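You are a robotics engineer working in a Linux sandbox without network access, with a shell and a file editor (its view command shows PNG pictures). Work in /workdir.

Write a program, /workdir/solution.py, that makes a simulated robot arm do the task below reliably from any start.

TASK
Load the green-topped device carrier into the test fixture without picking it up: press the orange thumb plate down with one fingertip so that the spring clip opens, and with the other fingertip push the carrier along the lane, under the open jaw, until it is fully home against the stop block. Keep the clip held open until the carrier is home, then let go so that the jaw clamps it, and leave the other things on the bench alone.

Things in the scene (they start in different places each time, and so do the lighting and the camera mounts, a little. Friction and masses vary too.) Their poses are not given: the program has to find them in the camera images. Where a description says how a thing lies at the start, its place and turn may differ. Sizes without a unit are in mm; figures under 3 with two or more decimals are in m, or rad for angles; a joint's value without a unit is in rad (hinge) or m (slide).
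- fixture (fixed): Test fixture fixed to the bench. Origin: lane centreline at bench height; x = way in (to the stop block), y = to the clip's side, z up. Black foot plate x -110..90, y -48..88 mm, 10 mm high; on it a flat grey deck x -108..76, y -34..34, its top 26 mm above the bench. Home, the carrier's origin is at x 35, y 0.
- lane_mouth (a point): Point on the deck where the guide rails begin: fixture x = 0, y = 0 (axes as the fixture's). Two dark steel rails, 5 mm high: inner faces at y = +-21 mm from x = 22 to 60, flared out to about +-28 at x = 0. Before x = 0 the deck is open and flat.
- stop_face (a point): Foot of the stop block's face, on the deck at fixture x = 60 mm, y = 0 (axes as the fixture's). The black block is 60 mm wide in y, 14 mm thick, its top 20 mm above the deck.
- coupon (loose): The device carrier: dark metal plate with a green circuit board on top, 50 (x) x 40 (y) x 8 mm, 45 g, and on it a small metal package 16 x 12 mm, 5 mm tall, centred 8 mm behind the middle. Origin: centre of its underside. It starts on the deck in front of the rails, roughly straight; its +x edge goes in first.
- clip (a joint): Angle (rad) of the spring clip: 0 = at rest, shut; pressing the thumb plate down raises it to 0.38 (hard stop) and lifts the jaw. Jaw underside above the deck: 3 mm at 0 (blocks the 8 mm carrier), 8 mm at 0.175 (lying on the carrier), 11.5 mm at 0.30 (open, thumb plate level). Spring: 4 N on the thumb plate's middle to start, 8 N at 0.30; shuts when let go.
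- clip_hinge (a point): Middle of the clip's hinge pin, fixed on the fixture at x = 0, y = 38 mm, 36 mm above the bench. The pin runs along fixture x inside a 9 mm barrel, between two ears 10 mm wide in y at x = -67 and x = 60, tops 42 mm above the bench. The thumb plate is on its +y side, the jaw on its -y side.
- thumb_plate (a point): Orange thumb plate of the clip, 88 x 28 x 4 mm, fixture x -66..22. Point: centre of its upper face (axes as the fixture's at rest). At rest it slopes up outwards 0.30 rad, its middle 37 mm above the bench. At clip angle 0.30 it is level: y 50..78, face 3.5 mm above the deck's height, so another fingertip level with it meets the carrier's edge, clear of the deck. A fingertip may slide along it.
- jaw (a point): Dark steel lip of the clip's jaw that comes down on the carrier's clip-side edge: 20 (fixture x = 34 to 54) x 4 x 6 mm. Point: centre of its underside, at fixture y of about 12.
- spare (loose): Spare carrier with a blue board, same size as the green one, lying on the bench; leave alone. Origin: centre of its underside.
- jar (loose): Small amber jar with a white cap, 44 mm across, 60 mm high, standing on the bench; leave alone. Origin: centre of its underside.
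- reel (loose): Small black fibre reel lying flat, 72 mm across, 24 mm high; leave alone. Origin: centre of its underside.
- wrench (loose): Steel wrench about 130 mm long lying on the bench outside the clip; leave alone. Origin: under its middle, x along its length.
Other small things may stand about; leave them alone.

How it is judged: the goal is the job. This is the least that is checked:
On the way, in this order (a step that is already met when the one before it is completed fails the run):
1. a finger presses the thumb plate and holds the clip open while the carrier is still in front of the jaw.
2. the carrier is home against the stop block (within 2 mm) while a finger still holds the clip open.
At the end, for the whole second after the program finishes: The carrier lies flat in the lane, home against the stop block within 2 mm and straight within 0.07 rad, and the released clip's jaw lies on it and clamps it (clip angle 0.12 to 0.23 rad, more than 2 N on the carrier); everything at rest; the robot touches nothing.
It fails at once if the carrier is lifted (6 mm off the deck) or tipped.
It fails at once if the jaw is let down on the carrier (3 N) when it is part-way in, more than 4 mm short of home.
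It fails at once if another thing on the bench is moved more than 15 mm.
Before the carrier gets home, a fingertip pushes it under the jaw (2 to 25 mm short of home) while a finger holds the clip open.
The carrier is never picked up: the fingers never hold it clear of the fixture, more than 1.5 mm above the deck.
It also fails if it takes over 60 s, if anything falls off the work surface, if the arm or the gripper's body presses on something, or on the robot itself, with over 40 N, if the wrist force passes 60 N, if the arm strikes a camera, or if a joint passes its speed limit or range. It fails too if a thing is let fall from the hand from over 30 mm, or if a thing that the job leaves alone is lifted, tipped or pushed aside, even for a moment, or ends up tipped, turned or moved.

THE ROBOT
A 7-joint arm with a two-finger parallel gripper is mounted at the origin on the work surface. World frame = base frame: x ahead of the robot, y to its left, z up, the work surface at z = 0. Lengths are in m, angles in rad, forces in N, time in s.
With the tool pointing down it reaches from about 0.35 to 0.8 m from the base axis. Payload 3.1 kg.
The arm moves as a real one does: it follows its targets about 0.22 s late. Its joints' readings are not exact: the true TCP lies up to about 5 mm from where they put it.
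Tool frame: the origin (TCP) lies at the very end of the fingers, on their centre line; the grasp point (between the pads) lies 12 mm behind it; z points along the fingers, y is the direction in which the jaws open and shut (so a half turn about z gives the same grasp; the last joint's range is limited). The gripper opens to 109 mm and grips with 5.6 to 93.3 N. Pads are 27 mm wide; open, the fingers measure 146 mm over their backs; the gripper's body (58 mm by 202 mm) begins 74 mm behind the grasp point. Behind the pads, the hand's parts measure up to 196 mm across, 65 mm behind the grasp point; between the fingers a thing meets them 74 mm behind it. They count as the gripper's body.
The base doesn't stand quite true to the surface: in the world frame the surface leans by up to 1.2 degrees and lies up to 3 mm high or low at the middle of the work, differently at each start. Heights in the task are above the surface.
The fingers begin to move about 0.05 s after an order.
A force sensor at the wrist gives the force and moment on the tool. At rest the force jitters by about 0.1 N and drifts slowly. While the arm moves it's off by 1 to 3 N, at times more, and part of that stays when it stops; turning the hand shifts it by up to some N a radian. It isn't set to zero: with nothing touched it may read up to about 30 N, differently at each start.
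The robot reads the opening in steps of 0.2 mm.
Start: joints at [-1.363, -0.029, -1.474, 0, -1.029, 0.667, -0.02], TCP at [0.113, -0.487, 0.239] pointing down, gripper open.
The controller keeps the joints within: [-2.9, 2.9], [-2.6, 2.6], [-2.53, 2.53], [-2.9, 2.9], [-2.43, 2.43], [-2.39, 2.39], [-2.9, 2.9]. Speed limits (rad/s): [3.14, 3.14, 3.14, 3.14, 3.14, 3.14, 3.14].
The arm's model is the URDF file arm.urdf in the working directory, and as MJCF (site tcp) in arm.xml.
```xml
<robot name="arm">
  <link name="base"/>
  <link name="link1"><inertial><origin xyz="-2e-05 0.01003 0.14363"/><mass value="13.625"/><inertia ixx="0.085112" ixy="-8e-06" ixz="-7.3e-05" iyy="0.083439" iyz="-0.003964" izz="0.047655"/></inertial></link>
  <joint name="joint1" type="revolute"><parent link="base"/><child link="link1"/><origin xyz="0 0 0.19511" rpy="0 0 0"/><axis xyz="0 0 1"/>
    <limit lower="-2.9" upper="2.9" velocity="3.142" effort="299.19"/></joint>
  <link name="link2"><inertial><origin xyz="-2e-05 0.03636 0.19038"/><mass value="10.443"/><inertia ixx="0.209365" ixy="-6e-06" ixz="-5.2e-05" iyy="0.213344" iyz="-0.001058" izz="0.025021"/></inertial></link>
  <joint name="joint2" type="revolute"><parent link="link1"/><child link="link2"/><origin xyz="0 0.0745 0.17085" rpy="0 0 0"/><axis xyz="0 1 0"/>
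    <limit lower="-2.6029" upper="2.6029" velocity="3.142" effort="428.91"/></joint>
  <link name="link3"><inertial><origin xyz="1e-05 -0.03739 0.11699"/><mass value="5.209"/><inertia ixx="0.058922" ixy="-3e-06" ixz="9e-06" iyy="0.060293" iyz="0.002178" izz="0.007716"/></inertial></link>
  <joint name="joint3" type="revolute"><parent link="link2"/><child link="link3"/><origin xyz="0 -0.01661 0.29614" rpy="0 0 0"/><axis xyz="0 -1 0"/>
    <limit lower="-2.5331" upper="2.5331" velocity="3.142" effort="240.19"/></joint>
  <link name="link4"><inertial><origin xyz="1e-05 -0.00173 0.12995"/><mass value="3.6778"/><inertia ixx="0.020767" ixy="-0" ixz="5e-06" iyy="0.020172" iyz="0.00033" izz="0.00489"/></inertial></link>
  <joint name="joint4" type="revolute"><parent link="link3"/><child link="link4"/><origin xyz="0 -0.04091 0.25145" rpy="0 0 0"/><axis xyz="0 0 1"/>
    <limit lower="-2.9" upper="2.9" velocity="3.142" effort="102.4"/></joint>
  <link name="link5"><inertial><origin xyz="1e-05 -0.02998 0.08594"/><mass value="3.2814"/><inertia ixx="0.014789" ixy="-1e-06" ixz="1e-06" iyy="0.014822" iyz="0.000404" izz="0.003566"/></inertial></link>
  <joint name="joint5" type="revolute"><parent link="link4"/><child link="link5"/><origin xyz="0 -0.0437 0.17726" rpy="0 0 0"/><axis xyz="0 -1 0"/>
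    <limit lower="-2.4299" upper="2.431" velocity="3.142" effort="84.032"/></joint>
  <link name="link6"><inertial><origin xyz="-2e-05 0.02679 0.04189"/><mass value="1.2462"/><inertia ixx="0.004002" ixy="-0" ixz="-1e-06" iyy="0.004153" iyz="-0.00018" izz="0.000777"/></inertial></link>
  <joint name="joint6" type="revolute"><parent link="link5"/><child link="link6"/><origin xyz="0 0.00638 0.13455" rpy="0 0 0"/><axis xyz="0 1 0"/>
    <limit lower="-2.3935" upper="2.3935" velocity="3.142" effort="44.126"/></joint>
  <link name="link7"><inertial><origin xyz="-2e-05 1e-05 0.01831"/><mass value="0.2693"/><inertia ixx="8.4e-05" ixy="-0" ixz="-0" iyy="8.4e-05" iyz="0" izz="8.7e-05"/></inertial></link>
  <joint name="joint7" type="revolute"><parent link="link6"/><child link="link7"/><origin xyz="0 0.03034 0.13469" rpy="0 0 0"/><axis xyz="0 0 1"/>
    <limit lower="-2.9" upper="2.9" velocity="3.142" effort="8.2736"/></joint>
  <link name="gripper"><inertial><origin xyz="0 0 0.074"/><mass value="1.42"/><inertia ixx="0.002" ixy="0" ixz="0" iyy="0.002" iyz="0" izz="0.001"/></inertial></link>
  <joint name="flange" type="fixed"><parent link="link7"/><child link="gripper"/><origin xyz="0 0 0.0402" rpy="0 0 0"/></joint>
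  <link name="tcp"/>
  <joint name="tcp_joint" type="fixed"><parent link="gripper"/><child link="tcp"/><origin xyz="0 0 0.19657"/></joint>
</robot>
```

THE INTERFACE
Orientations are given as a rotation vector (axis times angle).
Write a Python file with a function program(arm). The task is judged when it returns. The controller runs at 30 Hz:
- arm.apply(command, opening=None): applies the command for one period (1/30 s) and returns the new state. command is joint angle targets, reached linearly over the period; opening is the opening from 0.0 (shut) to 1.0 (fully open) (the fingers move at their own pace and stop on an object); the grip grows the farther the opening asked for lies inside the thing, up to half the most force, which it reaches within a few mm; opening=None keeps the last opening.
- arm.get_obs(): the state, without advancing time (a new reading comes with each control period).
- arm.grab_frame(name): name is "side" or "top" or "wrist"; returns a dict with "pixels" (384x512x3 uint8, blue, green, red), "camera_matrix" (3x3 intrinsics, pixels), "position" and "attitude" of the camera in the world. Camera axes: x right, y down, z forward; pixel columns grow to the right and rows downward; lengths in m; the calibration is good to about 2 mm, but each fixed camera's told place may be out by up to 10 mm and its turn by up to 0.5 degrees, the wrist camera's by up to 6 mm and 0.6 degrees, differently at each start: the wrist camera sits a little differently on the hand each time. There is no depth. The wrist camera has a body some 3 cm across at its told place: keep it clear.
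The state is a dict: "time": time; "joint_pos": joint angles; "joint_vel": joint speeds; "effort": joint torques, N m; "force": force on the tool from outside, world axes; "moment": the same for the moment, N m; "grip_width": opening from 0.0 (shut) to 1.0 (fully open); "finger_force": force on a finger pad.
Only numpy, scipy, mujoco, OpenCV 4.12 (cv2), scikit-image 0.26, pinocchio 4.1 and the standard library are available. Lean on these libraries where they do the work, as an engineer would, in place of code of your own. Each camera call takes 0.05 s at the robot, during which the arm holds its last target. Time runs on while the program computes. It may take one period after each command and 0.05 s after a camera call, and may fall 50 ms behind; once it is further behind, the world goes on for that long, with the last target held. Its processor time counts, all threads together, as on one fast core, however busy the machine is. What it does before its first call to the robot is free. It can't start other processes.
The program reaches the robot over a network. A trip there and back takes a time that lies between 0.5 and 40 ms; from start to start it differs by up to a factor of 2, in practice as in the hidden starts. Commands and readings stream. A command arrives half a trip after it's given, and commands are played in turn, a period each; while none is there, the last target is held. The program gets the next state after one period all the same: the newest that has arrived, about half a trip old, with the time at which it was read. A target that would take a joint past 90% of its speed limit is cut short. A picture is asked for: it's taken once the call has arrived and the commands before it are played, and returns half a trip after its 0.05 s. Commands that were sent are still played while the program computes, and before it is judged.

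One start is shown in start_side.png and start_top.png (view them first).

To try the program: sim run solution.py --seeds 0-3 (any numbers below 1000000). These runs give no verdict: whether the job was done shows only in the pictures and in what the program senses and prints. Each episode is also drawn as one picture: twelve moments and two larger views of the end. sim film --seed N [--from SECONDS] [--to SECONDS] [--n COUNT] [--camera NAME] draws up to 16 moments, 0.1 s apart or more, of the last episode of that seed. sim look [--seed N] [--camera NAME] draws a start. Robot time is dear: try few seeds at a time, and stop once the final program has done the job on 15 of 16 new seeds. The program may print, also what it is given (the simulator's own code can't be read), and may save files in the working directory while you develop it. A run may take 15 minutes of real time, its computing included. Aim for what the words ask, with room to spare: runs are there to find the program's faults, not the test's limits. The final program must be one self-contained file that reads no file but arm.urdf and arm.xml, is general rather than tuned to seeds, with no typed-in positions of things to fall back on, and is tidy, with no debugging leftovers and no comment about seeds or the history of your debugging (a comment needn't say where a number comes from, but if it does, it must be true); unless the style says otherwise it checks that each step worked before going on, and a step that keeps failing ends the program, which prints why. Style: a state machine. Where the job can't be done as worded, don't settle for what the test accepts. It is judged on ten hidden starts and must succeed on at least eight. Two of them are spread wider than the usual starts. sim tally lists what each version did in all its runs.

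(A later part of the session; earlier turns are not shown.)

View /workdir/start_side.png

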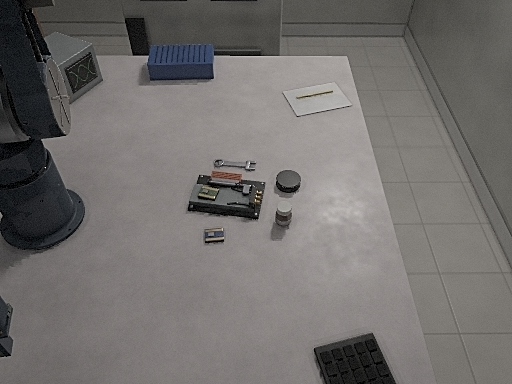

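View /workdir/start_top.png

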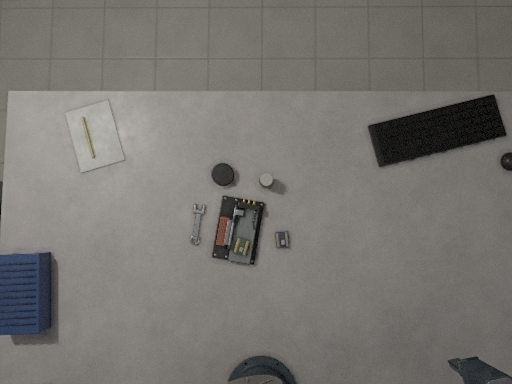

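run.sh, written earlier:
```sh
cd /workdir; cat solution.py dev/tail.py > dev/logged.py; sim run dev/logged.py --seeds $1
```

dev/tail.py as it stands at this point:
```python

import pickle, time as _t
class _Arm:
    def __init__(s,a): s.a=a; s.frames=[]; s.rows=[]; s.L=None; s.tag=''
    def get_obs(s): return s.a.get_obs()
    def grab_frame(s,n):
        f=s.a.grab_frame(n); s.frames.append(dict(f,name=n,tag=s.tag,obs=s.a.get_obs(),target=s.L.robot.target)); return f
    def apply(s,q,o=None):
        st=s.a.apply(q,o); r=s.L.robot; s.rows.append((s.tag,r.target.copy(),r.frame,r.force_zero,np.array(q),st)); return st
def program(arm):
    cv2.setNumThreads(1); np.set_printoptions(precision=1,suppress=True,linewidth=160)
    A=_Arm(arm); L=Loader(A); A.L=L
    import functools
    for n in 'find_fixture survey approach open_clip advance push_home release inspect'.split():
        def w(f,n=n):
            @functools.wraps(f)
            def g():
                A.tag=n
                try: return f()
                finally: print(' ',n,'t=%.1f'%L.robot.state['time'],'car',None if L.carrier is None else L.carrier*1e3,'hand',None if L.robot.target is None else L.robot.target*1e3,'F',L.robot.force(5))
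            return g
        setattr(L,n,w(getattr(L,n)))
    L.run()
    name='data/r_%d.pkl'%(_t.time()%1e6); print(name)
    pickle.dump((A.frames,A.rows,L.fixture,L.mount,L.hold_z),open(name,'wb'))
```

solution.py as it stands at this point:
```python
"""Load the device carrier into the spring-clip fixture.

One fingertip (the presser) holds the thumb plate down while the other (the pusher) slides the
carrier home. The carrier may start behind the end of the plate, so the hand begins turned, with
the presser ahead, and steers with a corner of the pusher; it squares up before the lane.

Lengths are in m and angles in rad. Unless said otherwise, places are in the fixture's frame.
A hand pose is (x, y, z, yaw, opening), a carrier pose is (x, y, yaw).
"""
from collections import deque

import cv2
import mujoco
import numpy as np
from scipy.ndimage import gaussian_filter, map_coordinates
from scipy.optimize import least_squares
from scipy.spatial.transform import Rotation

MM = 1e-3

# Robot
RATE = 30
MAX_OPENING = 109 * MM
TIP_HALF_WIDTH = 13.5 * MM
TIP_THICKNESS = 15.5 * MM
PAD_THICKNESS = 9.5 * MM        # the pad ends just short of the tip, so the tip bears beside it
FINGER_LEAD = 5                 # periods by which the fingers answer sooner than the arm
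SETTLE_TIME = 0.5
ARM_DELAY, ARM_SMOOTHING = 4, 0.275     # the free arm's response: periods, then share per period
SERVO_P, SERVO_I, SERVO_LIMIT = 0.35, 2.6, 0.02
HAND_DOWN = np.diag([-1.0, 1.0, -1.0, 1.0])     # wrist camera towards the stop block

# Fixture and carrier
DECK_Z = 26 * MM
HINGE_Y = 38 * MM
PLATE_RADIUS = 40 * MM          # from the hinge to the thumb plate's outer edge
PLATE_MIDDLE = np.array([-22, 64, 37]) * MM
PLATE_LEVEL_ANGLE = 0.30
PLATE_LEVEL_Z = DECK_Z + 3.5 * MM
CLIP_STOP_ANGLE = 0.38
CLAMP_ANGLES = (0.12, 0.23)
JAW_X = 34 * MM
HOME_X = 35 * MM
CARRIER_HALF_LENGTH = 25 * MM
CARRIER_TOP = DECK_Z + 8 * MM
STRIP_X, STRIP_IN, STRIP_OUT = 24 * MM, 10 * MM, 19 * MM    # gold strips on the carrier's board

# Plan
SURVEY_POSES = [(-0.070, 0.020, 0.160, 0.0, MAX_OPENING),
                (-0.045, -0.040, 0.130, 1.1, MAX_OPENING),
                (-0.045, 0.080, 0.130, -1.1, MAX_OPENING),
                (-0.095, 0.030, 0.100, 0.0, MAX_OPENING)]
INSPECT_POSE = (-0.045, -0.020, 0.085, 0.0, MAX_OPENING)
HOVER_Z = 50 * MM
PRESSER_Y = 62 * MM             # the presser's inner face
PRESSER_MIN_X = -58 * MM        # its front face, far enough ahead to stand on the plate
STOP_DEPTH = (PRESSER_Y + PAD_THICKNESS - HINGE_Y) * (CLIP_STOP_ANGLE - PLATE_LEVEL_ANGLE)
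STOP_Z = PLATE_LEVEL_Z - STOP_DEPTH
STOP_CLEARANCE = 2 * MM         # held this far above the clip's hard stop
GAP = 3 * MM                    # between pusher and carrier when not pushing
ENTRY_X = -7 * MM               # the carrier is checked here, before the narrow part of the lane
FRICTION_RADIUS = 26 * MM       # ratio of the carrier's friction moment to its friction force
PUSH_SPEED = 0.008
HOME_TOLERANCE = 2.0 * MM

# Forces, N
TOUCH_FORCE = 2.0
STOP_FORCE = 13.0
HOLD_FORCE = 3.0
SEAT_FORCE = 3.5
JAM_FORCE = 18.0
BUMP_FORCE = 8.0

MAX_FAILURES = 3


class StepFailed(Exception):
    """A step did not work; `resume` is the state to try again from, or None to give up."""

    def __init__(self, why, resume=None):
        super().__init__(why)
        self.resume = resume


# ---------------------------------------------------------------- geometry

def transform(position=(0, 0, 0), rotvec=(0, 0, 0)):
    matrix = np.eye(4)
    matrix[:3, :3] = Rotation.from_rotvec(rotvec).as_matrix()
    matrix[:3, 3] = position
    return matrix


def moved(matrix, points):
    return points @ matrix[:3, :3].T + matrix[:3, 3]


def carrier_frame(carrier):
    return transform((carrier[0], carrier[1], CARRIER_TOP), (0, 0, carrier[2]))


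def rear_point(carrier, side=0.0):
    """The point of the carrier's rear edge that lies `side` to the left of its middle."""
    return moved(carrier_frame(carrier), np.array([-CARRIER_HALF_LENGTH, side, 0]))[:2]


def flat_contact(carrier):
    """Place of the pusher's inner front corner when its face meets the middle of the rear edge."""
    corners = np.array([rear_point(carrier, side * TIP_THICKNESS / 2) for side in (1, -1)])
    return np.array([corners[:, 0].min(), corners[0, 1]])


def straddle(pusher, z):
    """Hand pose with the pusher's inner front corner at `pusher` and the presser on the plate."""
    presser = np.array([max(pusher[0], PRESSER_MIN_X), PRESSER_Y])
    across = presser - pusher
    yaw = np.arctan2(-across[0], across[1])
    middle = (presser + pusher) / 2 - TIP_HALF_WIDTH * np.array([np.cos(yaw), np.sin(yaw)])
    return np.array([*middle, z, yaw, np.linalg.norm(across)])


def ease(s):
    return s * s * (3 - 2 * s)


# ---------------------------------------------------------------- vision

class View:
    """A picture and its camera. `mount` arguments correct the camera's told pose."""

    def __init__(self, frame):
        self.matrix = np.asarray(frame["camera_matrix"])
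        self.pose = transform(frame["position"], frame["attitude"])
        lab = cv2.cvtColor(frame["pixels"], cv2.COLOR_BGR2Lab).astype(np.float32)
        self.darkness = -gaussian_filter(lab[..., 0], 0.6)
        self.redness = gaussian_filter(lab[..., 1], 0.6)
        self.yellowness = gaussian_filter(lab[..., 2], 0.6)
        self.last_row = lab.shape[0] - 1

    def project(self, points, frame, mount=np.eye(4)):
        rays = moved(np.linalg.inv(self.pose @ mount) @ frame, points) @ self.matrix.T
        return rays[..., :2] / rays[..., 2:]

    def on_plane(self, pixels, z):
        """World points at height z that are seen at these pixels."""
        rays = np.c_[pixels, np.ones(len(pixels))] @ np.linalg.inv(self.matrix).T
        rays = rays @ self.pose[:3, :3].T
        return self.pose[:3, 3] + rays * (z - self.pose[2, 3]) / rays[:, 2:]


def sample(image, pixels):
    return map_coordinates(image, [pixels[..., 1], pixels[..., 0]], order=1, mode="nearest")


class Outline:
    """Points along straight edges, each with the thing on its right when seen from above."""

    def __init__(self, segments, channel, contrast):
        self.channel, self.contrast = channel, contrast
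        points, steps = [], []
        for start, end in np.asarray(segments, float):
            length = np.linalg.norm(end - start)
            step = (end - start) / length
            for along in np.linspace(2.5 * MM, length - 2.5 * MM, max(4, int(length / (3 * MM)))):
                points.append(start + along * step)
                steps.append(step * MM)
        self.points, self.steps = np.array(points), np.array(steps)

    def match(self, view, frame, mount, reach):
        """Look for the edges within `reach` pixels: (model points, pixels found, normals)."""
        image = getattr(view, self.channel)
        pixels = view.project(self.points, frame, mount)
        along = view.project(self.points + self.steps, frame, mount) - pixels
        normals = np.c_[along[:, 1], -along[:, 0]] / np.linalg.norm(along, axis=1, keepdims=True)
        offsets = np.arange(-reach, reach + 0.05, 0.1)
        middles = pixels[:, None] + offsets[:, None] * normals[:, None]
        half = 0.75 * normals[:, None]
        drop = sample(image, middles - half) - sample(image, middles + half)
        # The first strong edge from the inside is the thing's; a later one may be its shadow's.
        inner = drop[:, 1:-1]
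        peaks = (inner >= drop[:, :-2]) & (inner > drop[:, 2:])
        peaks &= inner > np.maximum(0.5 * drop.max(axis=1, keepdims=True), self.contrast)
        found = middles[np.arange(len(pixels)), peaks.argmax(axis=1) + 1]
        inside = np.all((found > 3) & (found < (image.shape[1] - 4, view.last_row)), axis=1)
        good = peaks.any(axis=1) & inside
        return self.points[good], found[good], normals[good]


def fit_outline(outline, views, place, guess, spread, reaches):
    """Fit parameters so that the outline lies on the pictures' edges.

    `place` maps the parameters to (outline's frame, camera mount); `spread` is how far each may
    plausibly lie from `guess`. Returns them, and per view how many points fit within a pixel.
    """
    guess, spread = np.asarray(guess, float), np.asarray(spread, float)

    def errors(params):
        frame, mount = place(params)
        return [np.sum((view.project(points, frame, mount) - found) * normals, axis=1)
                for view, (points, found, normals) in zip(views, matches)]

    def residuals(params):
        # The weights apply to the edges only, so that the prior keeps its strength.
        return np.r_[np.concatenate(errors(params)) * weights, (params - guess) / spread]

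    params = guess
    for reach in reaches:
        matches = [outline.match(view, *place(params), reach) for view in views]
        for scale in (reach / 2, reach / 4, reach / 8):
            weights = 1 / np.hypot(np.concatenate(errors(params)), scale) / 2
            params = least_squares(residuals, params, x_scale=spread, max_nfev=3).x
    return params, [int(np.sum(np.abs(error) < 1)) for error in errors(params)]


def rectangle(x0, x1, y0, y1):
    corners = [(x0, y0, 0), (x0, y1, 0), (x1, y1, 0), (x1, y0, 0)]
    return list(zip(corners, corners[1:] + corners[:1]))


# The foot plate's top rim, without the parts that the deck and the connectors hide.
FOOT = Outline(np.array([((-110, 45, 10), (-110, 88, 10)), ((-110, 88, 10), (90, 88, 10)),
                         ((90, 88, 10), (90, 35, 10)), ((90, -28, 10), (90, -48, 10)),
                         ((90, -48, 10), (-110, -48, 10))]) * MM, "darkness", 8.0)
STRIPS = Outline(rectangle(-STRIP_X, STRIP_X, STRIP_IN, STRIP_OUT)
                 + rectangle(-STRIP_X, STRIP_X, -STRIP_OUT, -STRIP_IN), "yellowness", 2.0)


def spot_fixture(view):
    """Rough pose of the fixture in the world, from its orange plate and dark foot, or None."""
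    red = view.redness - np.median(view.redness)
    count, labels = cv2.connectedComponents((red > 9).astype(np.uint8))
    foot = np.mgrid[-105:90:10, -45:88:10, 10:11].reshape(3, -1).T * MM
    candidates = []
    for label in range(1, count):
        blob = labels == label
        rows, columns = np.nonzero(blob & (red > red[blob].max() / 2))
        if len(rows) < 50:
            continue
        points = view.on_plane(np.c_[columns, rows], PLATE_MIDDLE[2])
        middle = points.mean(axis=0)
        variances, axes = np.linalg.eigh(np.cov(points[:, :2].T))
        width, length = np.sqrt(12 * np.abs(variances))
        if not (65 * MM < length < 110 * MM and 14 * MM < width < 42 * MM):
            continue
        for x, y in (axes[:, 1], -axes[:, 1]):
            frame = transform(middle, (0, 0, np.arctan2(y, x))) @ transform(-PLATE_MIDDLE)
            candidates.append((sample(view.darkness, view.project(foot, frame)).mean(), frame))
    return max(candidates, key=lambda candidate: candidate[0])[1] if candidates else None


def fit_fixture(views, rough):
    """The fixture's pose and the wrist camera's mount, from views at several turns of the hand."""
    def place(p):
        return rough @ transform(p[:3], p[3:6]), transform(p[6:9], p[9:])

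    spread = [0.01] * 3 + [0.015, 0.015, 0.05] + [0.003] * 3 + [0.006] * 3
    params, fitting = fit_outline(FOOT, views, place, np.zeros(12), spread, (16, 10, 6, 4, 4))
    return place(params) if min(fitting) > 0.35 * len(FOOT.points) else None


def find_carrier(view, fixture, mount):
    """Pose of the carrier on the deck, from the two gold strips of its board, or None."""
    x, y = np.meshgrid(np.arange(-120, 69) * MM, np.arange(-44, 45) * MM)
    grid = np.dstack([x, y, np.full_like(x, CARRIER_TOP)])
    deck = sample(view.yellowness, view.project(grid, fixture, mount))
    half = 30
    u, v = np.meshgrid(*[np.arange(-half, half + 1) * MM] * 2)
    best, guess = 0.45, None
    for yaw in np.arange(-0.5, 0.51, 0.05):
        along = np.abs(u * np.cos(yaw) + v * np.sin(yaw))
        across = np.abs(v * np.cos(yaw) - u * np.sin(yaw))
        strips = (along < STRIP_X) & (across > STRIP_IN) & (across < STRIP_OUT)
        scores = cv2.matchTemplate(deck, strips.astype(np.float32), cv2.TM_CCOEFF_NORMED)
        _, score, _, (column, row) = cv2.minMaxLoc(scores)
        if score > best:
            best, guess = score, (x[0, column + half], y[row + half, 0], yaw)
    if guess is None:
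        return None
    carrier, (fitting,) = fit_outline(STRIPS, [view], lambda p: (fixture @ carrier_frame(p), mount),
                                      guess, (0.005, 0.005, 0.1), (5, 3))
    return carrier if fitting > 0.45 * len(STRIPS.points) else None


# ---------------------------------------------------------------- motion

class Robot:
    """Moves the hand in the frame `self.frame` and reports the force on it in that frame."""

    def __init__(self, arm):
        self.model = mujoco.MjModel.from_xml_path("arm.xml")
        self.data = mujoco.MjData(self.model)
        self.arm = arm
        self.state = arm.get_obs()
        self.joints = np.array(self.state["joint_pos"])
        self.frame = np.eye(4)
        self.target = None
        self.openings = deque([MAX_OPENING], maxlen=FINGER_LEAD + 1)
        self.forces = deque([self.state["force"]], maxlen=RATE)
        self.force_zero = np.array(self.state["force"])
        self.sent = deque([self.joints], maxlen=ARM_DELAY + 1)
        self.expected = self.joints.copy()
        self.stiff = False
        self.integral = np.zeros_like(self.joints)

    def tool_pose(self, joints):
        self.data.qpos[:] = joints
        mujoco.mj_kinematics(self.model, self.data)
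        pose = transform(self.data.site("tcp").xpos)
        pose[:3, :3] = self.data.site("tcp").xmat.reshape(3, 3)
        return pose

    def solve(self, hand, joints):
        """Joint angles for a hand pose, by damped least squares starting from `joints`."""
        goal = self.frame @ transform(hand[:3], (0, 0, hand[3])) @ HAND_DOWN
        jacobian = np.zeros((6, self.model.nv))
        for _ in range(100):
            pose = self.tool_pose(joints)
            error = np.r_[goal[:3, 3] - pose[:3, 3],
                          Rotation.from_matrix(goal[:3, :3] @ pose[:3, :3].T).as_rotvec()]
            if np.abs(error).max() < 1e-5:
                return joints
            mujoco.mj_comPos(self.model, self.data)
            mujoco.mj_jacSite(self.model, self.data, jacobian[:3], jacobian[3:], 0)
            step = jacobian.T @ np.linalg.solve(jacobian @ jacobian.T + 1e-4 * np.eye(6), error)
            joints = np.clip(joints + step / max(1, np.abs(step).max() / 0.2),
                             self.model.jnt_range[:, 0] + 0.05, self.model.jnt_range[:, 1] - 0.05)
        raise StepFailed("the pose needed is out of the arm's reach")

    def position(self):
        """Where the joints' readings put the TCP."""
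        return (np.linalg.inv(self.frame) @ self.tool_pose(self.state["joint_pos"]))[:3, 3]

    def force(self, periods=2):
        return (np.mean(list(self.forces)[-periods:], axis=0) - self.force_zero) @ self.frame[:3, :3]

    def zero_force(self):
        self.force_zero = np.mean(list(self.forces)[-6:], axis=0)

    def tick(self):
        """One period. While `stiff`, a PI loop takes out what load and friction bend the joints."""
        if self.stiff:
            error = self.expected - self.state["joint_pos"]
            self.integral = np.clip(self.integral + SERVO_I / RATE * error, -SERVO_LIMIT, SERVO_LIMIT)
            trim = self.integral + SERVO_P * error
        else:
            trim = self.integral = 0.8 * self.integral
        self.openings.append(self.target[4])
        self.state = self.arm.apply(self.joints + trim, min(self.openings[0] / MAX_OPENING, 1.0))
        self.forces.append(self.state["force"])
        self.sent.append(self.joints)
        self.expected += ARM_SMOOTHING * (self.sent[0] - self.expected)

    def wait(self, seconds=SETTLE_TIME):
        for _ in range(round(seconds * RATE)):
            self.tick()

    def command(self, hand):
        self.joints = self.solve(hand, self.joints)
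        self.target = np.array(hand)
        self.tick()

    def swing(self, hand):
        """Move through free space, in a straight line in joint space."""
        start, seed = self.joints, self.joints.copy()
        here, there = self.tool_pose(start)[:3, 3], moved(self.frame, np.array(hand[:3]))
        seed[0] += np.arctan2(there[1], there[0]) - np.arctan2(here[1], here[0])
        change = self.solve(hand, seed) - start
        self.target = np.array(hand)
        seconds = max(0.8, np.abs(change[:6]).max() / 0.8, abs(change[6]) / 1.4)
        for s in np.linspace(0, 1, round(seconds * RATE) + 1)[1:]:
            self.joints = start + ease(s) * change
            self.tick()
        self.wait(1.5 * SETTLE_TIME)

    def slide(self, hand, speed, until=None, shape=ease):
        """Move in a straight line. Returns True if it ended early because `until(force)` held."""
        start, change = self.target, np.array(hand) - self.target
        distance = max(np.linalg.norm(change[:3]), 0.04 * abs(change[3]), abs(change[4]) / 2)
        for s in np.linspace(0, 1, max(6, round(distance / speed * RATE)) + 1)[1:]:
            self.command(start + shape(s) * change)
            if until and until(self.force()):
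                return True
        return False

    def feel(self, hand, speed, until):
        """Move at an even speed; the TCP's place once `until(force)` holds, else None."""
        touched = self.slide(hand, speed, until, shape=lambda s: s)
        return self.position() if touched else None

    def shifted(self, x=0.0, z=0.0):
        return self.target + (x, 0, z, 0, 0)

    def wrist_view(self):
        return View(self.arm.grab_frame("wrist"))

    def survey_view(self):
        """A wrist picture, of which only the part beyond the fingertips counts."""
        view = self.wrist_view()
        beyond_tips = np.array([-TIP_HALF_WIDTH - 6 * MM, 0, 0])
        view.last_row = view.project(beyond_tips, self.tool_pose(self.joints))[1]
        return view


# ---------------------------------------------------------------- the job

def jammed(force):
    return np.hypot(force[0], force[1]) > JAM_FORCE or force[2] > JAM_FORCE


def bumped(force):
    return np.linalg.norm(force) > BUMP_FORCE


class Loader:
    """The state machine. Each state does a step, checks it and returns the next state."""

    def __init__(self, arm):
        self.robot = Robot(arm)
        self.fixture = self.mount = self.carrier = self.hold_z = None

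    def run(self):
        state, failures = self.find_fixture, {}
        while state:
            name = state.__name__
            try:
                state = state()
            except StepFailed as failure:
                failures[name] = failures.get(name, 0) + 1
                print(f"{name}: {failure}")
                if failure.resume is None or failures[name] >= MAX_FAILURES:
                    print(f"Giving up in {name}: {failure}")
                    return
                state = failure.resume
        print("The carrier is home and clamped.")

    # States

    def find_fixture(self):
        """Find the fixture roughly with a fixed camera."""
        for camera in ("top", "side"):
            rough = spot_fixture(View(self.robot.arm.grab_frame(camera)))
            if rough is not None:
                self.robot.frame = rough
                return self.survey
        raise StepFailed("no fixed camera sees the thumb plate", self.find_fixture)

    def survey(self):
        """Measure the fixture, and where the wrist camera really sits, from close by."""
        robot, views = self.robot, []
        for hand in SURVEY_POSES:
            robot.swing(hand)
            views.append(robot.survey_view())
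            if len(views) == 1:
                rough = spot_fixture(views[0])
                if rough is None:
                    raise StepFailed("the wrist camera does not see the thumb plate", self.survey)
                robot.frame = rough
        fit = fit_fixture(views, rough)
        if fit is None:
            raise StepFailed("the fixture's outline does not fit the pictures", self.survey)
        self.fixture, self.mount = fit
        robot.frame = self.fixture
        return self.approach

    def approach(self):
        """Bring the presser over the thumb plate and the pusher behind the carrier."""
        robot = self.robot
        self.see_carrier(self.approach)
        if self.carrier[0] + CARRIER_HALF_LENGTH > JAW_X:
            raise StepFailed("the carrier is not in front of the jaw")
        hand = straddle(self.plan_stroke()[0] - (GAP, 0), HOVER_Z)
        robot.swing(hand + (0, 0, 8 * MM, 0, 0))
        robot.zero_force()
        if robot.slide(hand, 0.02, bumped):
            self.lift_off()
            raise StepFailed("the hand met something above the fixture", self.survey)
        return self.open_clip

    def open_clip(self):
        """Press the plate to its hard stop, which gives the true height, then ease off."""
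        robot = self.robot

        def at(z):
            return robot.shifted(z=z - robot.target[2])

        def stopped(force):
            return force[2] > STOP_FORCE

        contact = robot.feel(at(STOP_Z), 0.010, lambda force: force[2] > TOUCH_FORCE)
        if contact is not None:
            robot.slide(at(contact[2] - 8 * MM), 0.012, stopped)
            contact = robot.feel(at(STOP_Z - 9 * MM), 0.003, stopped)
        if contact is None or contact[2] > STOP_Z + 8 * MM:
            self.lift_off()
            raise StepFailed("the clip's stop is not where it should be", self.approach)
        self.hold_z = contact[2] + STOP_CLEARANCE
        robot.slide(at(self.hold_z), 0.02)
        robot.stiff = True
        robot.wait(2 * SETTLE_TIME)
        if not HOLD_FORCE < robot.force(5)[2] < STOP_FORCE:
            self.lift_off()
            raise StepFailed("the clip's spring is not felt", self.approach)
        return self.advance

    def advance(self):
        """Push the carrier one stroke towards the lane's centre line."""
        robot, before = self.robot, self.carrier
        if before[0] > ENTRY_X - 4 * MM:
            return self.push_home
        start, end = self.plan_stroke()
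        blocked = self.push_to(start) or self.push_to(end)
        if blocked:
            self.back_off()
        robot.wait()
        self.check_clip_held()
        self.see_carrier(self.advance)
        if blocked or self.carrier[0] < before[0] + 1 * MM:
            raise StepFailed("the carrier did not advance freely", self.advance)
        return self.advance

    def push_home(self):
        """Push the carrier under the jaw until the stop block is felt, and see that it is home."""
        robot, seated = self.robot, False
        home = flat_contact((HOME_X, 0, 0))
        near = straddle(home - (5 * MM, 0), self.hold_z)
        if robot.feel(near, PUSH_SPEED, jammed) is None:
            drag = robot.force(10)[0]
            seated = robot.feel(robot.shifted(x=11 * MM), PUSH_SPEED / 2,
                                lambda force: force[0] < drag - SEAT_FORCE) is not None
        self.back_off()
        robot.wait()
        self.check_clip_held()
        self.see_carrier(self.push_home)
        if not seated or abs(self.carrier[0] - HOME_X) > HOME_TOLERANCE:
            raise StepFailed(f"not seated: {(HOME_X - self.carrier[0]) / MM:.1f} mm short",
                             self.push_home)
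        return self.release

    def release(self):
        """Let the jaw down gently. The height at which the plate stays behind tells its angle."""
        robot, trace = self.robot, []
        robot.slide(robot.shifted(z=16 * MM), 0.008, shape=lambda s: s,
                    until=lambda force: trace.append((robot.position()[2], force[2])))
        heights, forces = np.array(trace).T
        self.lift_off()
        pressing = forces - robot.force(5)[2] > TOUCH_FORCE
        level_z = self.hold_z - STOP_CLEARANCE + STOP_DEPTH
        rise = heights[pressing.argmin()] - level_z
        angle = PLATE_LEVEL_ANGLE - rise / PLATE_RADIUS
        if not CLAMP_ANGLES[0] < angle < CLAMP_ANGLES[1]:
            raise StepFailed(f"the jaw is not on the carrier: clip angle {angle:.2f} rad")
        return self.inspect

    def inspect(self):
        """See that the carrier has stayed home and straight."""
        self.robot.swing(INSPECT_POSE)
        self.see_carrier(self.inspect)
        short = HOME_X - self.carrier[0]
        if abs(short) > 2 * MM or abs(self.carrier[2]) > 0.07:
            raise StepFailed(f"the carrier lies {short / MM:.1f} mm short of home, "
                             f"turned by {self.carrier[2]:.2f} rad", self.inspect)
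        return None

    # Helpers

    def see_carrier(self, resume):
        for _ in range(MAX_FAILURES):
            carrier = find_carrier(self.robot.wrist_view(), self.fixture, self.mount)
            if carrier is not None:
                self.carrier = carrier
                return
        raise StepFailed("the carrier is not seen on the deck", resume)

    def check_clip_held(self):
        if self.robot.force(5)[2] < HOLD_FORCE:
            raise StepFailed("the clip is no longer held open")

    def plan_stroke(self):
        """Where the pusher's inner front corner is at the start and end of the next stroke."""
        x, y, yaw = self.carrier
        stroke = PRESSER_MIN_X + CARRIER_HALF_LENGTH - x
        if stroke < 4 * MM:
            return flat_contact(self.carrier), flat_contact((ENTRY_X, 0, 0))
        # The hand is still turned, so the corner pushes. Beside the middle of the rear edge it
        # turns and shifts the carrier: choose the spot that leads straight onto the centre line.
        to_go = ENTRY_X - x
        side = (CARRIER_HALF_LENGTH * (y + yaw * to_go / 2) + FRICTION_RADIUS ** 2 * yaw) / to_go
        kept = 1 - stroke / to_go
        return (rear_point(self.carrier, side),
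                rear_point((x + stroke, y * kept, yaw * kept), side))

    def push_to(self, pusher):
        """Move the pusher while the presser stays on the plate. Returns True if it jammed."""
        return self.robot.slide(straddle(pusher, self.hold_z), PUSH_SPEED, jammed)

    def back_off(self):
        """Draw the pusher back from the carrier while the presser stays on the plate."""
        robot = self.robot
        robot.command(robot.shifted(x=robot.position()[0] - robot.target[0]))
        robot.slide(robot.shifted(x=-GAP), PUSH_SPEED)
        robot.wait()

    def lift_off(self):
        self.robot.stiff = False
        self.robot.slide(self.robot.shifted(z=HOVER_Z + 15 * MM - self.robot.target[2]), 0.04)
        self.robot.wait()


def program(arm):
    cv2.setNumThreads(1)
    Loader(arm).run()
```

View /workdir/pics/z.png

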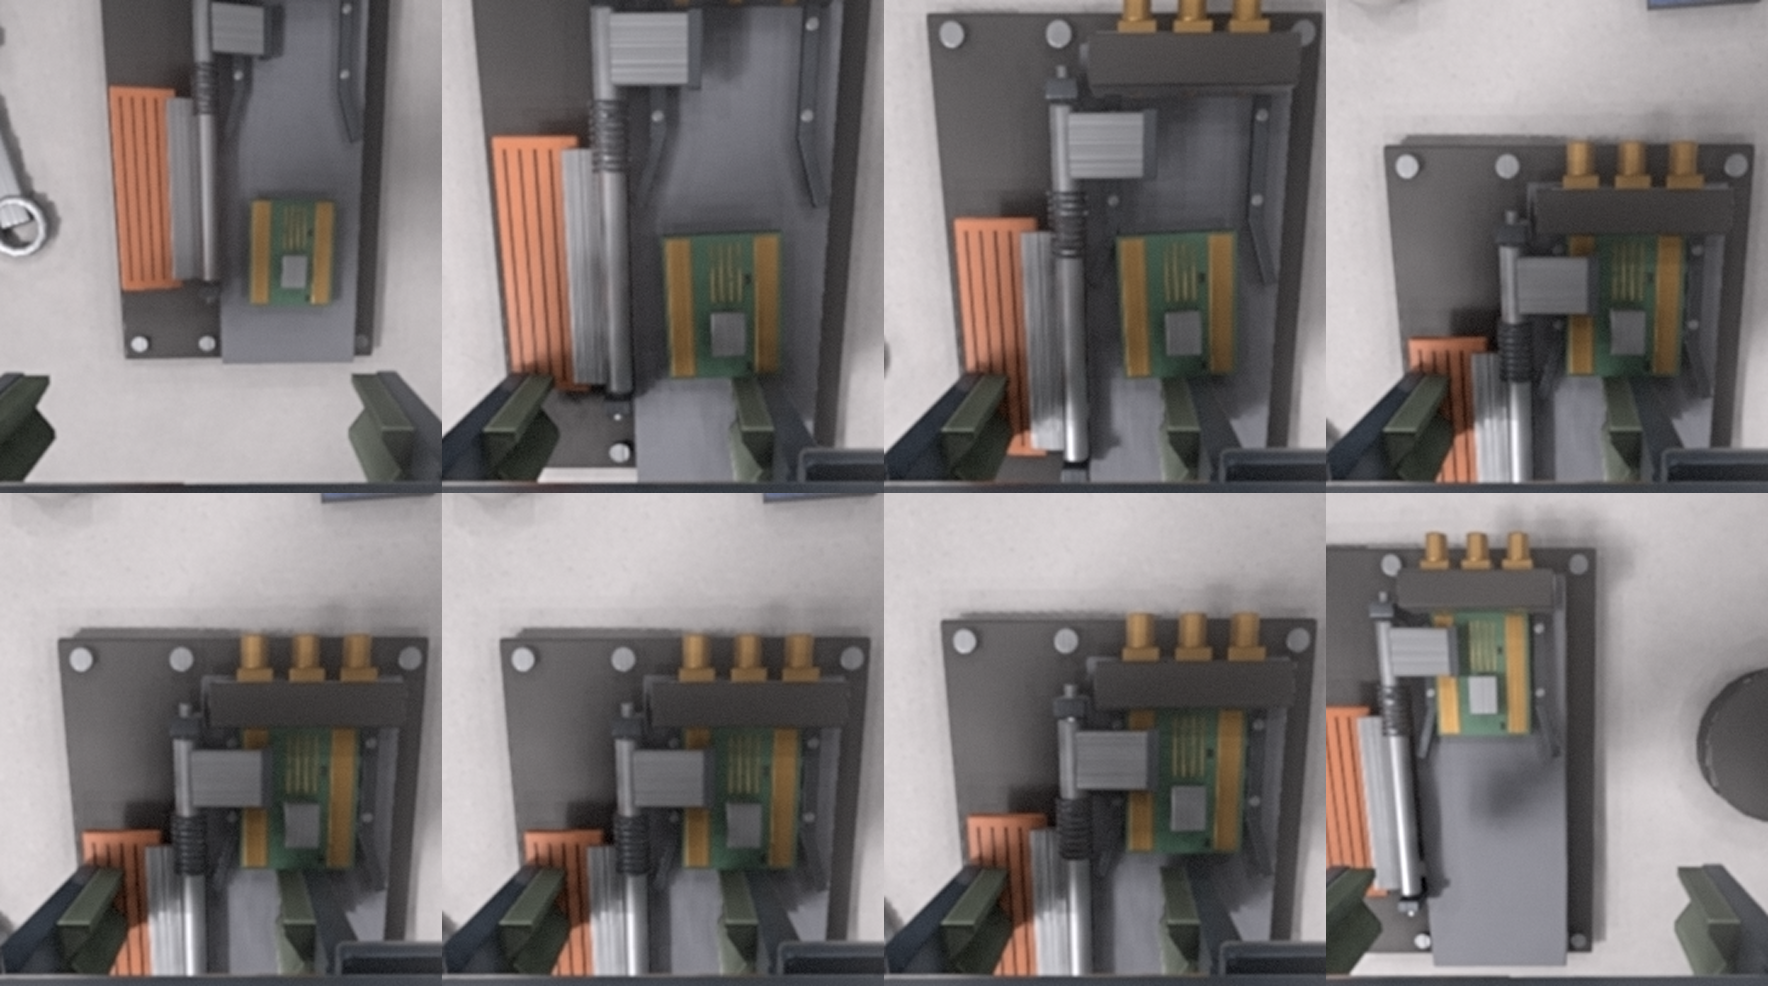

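```bash
cd /workdir; cat > dev/t2.py <<'E'
import sys,pickle; sys.path.insert(0,'.')
from solution import *
import solution as S
np.set_printoptions(precision=2,suppress=True,linewidth=160,floatmode='fixed')
for fn in sys.argv[1:]:
  fr,rows,F,m,hz=pickle.load(open(fn,'rb'))
  print('mount',m[:3,3]*1e3,Rotation.from_matrix(m[:3,:3]).as_rotvec()*1e3,'tilt',F[2,:2]*1e3)
  for f in fr[1:]:
    v=View(f); v.last_row=210
    p,n=fit_outline(FOOT,[v],lambda p:(F@transform((p[0],p[1],0),(0,0,p[2])),m),np.zeros(3),(.001,.001,.005),(4,3))
    F2=F@transform((p[0],p[1],0),(0,0,p[2])); v.last_row=383
    c=find_carrier(v,F2,m)
    if c is not None:
        pts,fo,nn=STRIPS.match(v,F2@carrier_frame(c),m,3);e=((v.project(pts,F2@carrier_frame(c),m)-fo)*nn).sum(1)
        g=[np.isclose(pts[:,0],-STRIP_X),np.isclose(pts[:,0],STRIP_X),np.isclose(abs(pts[:,1]),STRIP_IN),np.isclose(abs(pts[:,1]),STRIP_OUT)]
        print(f['tag'],p*1e3,n,c*1e3,(abs(e)<1).sum(),len(STRIPS.points),np.array([np.median(e[k]) if k.any() else np.nan for k in g]))
    else: print(f['tag'],p*1e3,n,None)
E
python dev/t2.py data/r_214341.pkl data/r_214116.pkl
```

```text
mount [ 5.16 -1.36 -0.72] [ 5.82 -2.11  0.55] tilt [-22.07  11.78]
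survey [-0.18  0.03  0.05] [150] [-50.90  -0.60 -22.81] 73 80 [-0.70 -0.50  0.30 -0.05]
survey [ 0.29 -0.05  0.46] [149] [-51.12  -0.56 -26.98] 68 80 [-0.85 -0.65  0.40 -0.30]
survey [-0.03 -0.15  0.25] [150] [-50.99  -0.42 -25.03] 69 80 [-0.55 -0.85  0.65 -0.05]
survey [-0.00  0.10  0.14] [115] [-51.08  -0.82 -29.98] 65 80 [-0.30 -0.55  0.90 -0.10]
approach [0.34 0.11 0.21] [116] [-51.10  -0.86 -23.69] 70 80 [-0.80 -0.70  0.60 -0.05]
advance [ 0.00 -0.70  0.84] [84] [-33.92   1.63  43.27] 53 80 [-1.65 -0.25  1.10 -0.20]
advance [ 0.12 -1.08 -0.14] [105] [-8.16  1.63 49.12] 54 80 [-1.25 -0.75  1.15 -0.40]
push_home [-0.19 -1.59  0.46] [77] None
push_home [-0.21 -1.61  0.58] [77] [ 34.36   0.54 -17.28] 38 80 [-1.35 -1.50  1.10  0.00]
push_home [-0.23 -1.62  0.65] [77] None
push_home [-0.14 -1.56  0.89] [81] [ 34.45   0.48 -17.68] 39 80 [-0.85 -0.70  1.15  0.20]
inspect [-0.41  0.12 -0.40] [86] [34.69  1.12 -4.73] 46 80 [-0.70 -1.15  1.10 -0.10]
mount [ 5.16 -1.36 -0.72] [ 5.82 -2.11  0.55] tilt [-22.07  11.78]
survey [-0.18  0.03  0.05] [150] [-50.90  -0.60 -22.81] 73 80 [-0.70 -0.50  0.30 -0.05]
survey [ 0.29 -0.05  0.46] [149] [-51.12  -0.56 -26.98] 68 80 [-0.85 -0.65  0.40 -0.30]
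survey [-0.03 -0.15  0.25] [150] [-50.99  -0.42 -25.03] 69 80 [-0.55 -0.85  0.65 -0.05]
survey [-0.00  0.10  0.14] [115] [-51.08  -0.82 -29.98] 65 80 [-0.30 -0.55  0.90 -0.10]
approach [0.34 0.11 0.21] [116] [-51.10  -0.86 -23.69] 70 80 [-0.80 -0.70  0.60 -0.05]
advance [ 0.00 -0.43  1.79] [85] [-44.54   0.28 -39.79] 56 80 [-1.30 -0.20  1.15 -0.10]
advance [ 0.00 -0.52  2.28] [86] [-39.45   0.72 -47.16] 56 80 [-1.45  0.10  1.10 -0.20]
advance [ 0.00 -0.50  2.27] [86] [-39.66   0.70 -45.38] 56 80 [-1.30 -0.45  1.15 -0.20]
advance [ 0.00 -0.51  2.29] [86] [-39.55   0.76 -47.61] 59 80 [-1.35 -0.30  1.00 -0.10]
advance [ 0.00 -0.50  1.92] [84] [-37.98   0.89 -45.66] 51 80 [-2.00 -0.15  1.10 -0.30]
advance [ 0.00 -0.51  2.32] [84] [-37.81   0.85 -44.72] 56 80 [-1.40 -0.10  1.05 -0.20]
advance [ 0.00 -0.51  2.37] [84] [-38.01   0.92 -48.58] 54 80 [-1.70 -0.30  1.15 -0.20]
advance [ 0.00 -0.53  1.98] [85] [-37.12   0.99 -46.72] 60 80 [-1.05 -0.10  1.00 -0.15]
advance [ 0.00 -0.53  2.26] [85] [-37.24   1.05 -45.72] 59 80 [-1.40 -0.25  0.95 -0.25]
advance [ 0.00 -0.52  2.07] [85] [-37.20   0.99 -47.43] 56 80 [-1.20 -0.30  1.00 -0.20]
advance [ 0.00 -0.53  1.87] [86] [-36.30   1.04 -43.89] 61 80 [-1.85 -0.15  1.00 -0.10]
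```

```bash
cd /workdir; cat > dev/ed.py <<'E'
s=open('/workdir/solution.py').read()
def rep(a,b):
    global s
    assert a in s,a
    s=s.replace(a,b)
def between(a,b,new):
    global s
    i=s.index(a);j=s.index(b,i);s=s[:i]+new+s[j:]
def save(): open('/workdir/solution.py','w').write(s)
E
PYTHONPATH=dev python - <<'E'
from ed import *
rep("24 * MM, 10 * MM, 19 * MM    # gold strips on the carrier's board","24.7 * MM, 10.6 * MM, 19.1 * MM      # gold strips on the board")
rep("TIP_THICKNESS = 15.5 * MM\n","")
rep("FINGER_LEAD =","PAD_SKEW = 0.047                # the pad's front face leans back towards its inner corner\nFINGER_LEAD =")
rep("ENTRY_X = -7 * MM               # the carrier is checked here, before the narrow part of the lane\n",
"""FACE_CONTACT = 5.5 * MM         # from the pusher's inner corner to the middle of the rear edge
SQUARE_X = -28 * MM             # the carrier's x by which the hand has turned square to it
ENTRY_X = -12 * MM              # where its line is checked a last time
CENTRED_X = -4 * MM             # and where its front is about to enter the narrow part of the lane
""")
between("def flat_contact","def straddle",'''def flat_contact(carrier):
    """Place of the pusher's inner front corner when its face meets the middle of the rear edge."""
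    inner, outer = rear_point(carrier, FACE_CONTACT), rear_point(carrier, FACE_CONTACT - PAD_THICKNESS)
    return np.array([min(inner[0], outer[0]), inner[1]])


''')
rep("    presser = np.array([max(pusher[0], PRESSER_MIN_X), PRESSER_Y])\n","""    lead = PAD_SKEW * (PRESSER_Y - pusher[1])
    presser = np.array([max(pusher[0] + lead, PRESSER_MIN_X), PRESSER_Y])
""")
rep('''def find_carrier(''','''def refit_fixture(view, fixture, mount):
    """The fixture's pose as one picture has it: the joints' play shifts it by a mm or so."""
    def place(p):
        return fixture @ transform((p[0], p[1], 0), (0, 0, p[2])), mount

    params, _ = fit_outline(FOOT, [view], place, np.zeros(3), (MM, MM, 0.005), (5, 3))
    return place(params)[0]


def find_carrier(''')
rep("best, guess = 0.45, None","best, guess = 0.4, None")
rep("fitting > 0.45 * len(STRIPS.points)","fitting > 0.35 * len(STRIPS.points)")
# one picture type: the finger mask applies to the foot plate only
rep('''    def __init__(self, frame):
        self.matrix''','''    def __init__(self, frame):
        self.matrix''')
rep("        self.last_row = lab.shape[0] - 1\n","        self.finger_row = lab.shape[0]      # below this row the fingers may be in the way\n")
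rep('''    def __init__(self, segments, channel, contrast):
        self.channel, self.contrast = channel, contrast''','''    def __init__(self, segments, channel, contrast):
        self.channel, self.contrast = channel, contrast''')
rep('''        inside = np.all((found > 3) & (found < (image.shape[1] - 4, view.last_row)), axis=1)
''','''        last_row = view.finger_row if self.channel == "darkness" else image.shape[0] - 4
        inside = np.all((found > 3) & (found < (image.shape[1] - 4, last_row)), axis=1)
''')
between("    def wrist_view","# ------",'''    def rebase(self, frame):
        """Take up a slightly corrected frame without moving the hand."""
        change = np.linalg.inv(frame) @ self.frame
        self.target[:3] = moved(change, self.target[:3])
        self.target[3] += np.arctan2(change[1, 0], change[0, 0])
        self.frame = frame

    def wrist_view(self):
        view = View(self.arm.grab_frame("wrist"))
        beyond_tips = np.array([-TIP_HALF_WIDTH - 6 * MM, 0, 0])
        view.finger_row = view.project(beyond_tips, self.tool_pose(self.joints))[1]
        return view


''')
rep("robot.survey_view()","robot.wrist_view()")
rep("self.fixture = self.mount =","self.mount =")
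rep('''        self.fixture, self.mount = fit
        robot.frame = self.fixture
''','''        robot.frame, self.mount = fit
''')
between("    def see_carrier","    def check_clip",'''    def see_carrier(self, resume):
        robot = self.robot
        for _ in range(MAX_FAILURES):
            view = robot.wrist_view()
            fixture = refit_fixture(view, robot.frame, self.mount)
            carrier = find_carrier(view, fixture, self.mount)
            if carrier is not None:
                self.carrier = carrier
                robot.rebase(fixture)
                return
        raise StepFailed("the carrier is not seen on the deck", resume)

''')
between("    def advance","    def release",'''    def advance(self):
        """Push the carrier one stroke towards the lane's centre line."""
        robot, before = self.robot, self.carrier
        start, end = self.plan_stroke()
        blocked = self.push_to(start) or self.push_to(end)
        if blocked:
            self.back_off()
        robot.wait()
        self.check_clip_held()
        self.see_carrier(self.advance)
        if blocked or self.carrier[0] < before[0] + 1 * MM:
            raise StepFailed("the carrier did not advance freely", self.advance)
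        return self.advance if self.carrier[0] < ENTRY_X - 5 * MM else self.push_home

    def push_home(self):
        """Push the carrier into the lane and under the jaw until the stop block is felt."""
        robot = self.robot
        x, y, yaw = self.carrier
        # The front corners have 1 mm to spare on each side, so it is the front that is centred.
        front_y = y + CARRIER_HALF_LENGTH * yaw
        centred = robot.shifted(x=max(CENTRED_X - x, 0), y=-front_y if x < CENTRED_X else 0)
        near = straddle(flat_contact((HOME_X - 5 * MM, 0, 0)), self.hold_z)
        near[0] = max(near[0], robot.target[0] + 8 * MM) if x < HOME_X - 15 * MM else near[0]
        self.seated = False
        if all(robot.feel(hand, PUSH_SPEED, jammed) is None for hand in (centred, near)):
            drag = robot.force(10)[0]
            self.seated = robot.feel(robot.shifted(x=11 * MM), PUSH_SPEED / 2,
                                     lambda force: force[0] < drag - SEAT_FORCE) is not None
        self.back_off()
        return self.confirm_home

    def confirm_home(self):
        """The stop block must have been felt, and the carrier be seen against it."""
        self.check_clip_held()
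        self.see_carrier(self.confirm_home)
        short = HOME_X - self.carrier[0]
        if not self.seated or abs(short) > HOME_TOLERANCE:
            self.push_to(flat_contact(self.carrier) - (RUN_UP, 0))
            raise StepFailed(f"the carrier is not seated ({short / MM:.1f} mm short)", self.push_home)
        return self.release

''')
rep("        near[0] = max(near[0], robot.target[0] + 8 * MM) if x < HOME_X - 15 * MM else near[0]\n","")
rep("FACE_CONTACT = 5.5","RUN_UP = 14 * MM                # before a second try, so that the drag is steady at the stop block\nFACE_CONTACT = 5.5")
rep("self.hold_z = None\n","self.hold_z = None\n        self.seated = False\n")
rep('''    def shifted(self, x=0.0, z=0.0):
        return self.target + (x, 0, z, 0, 0)''','''    def shifted(self, x=0.0, y=0.0, z=0.0):
        return self.target + (x, y, z, 0, 0)''')
rep('''        robot, trace = self.robot, []
''','''        robot, trace = self.robot, []
        robot.stiff = False
''')
rep("stroke = PRESSER_MIN_X + CARRIER_HALF_LENGTH - x\n        if stroke < 4 * MM:","stroke = SQUARE_X - x\n        if stroke < 6 * MM:")
rep("to_go = ENTRY_X - x","to_go = ENTRY_X - x")
between("    def back_off","    def lift_off",'''    def back_off(self):
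        """Draw the pusher back from the carrier while the presser stays on the plate."""
        robot = self.robot
        start = robot.position()[0]
        robot.command(robot.shifted(x=start - robot.target[0] - GAP))
        if robot.feel(robot.shifted(x=-10 * MM), PUSH_SPEED / 2,
                      lambda _: robot.position()[0] < start - MM) is None:
            raise StepFailed("the hand is stuck on the thumb plate")
        robot.wait()

''')
save()
E
sed -i 's/push_home release/push_home confirm_home release/; s/L.fixture/L.robot.frame/' dev/tail.py
sed -i 's/last_row/finger_row/g' dev/t2.py; python dev/t2.py data/r_214341.pkl; sh dev/run.sh 2-3
```

```text
mount [ 5.16 -1.36 -0.72] [ 5.82 -2.11  0.55] tilt [-22.07  11.78]
survey [-0.18  0.03  0.05] [150] [-51.03  -0.72 -25.30] 78 80 [ 0.05  0.05 -0.05  0.00]
survey [ 0.29 -0.05  0.46] [149] [-51.13  -0.78 -21.90] 77 80 [-0.00  0.00 -0.10 -0.15]
survey [-0.03 -0.15  0.25] [150] [-50.92  -0.56 -26.68] 79 80 [0.00 0.10 0.10 0.00]
survey [-0.00  0.10  0.14] [115] [-50.83  -0.82 -19.87] 77 80 [0.15 0.40 0.15 0.10]
approach [0.34 0.11 0.21] [116] [-51.13  -0.91 -25.17] 75 80 [ 0.25  0.35 -0.15  0.10]
advance [ 0.00 -0.70  0.84] [84] [-34.44   1.63  40.41] 77 80 [0.10 0.10 0.05 0.05]
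advance [ 0.12 -1.08 -0.14] [105] [-8.38  1.51 48.50] 71 80 [ 0.40  0.20  0.10 -0.20]
push_home [-0.19 -1.59  0.46] [77] [34.31  0.58 -1.41] 58 80 [-0.20 -0.10  0.25  0.00]
push_home [-0.21 -1.61  0.58] [77] [34.27  0.60 -2.96] 58 80 [-0.20 -0.20  0.50  0.00]
push_home [-0.23 -1.62  0.65] [77] [34.36  0.65 -4.41] 60 80 [-0.10  0.00  0.30  0.00]
push_home [-0.14 -1.56  0.89] [81] [34.31  0.59 -4.19] 60 80 [0.40 0.25 0.30 0.00]
inspect [-0.41  0.12 -0.40] [86] [34.76  1.10  0.44] 64 80 [0.00 0.10 0.30 0.10]
seed 2: ran (37.07 s, 0.28 s of it while the program computed)
  peaks (forces smoothed over 0.04 s; joint_speed as a share of its limit): {'wrist_N': 16.29, 'joint_speed': 0.65}
  printed:
      find_fixture t=0.0 car None hand None F [0. 0. 0.]
      survey t=8.3 car None hand [-95.  30. 100.   0. 109.] F [0.1 0.4 0. ]
      approach t=10.5 car [ -42.8    1.7 -105.3] hand [ -77.6   34.9   50.  -211.7   61.3] F [ 0.1 -0.1  0.2]
      open_clip t=15.8 car [ -42.8    1.7 -105.3] hand [ -77.6   34.9   33.4 -211.7   61.3] F [-0.3 -1.8  6.7]
      advance t=17.9 car [-31.6   4.   39.8] hand [-65.   31.8  33.4 -50.   62.1] F [-4.8  1.6  5.4]
      advance t=21.7 car [-15.3   4.5  25.8] hand [-49.5  34.6  33.4 -47.8  56.6] F [-5.3  0.7  5.8]
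      push_home t=31.1 car [-15.3   4.5  25.8] hand [ -7.6  34.4  33.4 -47.   56.6] F [ 4.3 -1.9  6.2]
      confirm_home t=31.1 car [33.3  0.3 30.8] hand [ -7.   34.6  33.4 -45.   56.6] F [ 4.3 -1.9  6.2]
      release t=34.1 car [33.3  0.3 30.8] hand [ -7.   34.6  65.  -45.   56.6] F [ 0.2 -0.  -0.3]
      inspect t=35.6 car [34.3  0.4 26.5] hand [-44.7 -21.5  85.    2.2 109. ] F [ 0.1  0.1 -0.1]
    The carrier is home and clamped.
    data/r_214461.pkl
seed 3: ran (38.29 s, 0.28 s of it while the program computed)
  peaks (forces smoothed over 0.04 s; joint_speed as a share of its limit): {'wrist_N': 18.71, 'joint_speed': 0.65}
  printed:
      find_fixture t=0.0 car None hand None F [0. 0. 0.]
      survey t=8.5 car None hand [-95.  30. 100.   0. 109.] F [-0.2 -0.  -0.1]
      approach t=10.7 car [-57.8  -0.7 -81.8] hand [ -84.3   35.8   50.  -415.5   69.2] F [ 0.1 -0.1 -0. ]
      open_clip t=16.3 car [-57.8  -0.7 -81.8] hand [ -84.3   35.8   29.1 -415.5   69.2] F [-0.4 -4.   6.9]
      advance t=19.3 car [-30.3   2.2  57.5] hand [-65.   31.3  29.1 -49.4  64.2] F [-4.   3.1  5.2]
      advance t=22.8 car [-14.4   3.8  43.6] hand [-49.1  34.7  29.1 -47.9  56.6] F [-6.  -0.2  6.3]
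      push_home t=32.2 car [-14.4   3.8  43.6] hand [ -7.9  34.4  29.1 -47.   56.6] F [ 5.2 -0.4  6.5]
      confirm_home t=32.2 car [33.6  0.6  4.9] hand [ -8.2  34.8  29.1 -44.9  56.6] F [ 5.2 -0.4  6.5]
      release t=35.3 car [33.6  0.6  4.9] hand [ -8.2  34.8  65.  -44.9  56.6] F [ 0.1  0.  -0.2]
      inspect t=36.8 car [34.3  1.2  9.3] hand [-44.6 -21.5  85.    0.1 109. ] F [ 0.2  0.2 -0. ]
    The carrier is home and clamped.
    data/r_214462.pkl
seed 2 drawn, picture: /workdir/pics/film_5_2.png
seed 3 drawn, picture: /workdir/pics/film_5_3.png
2 run
```

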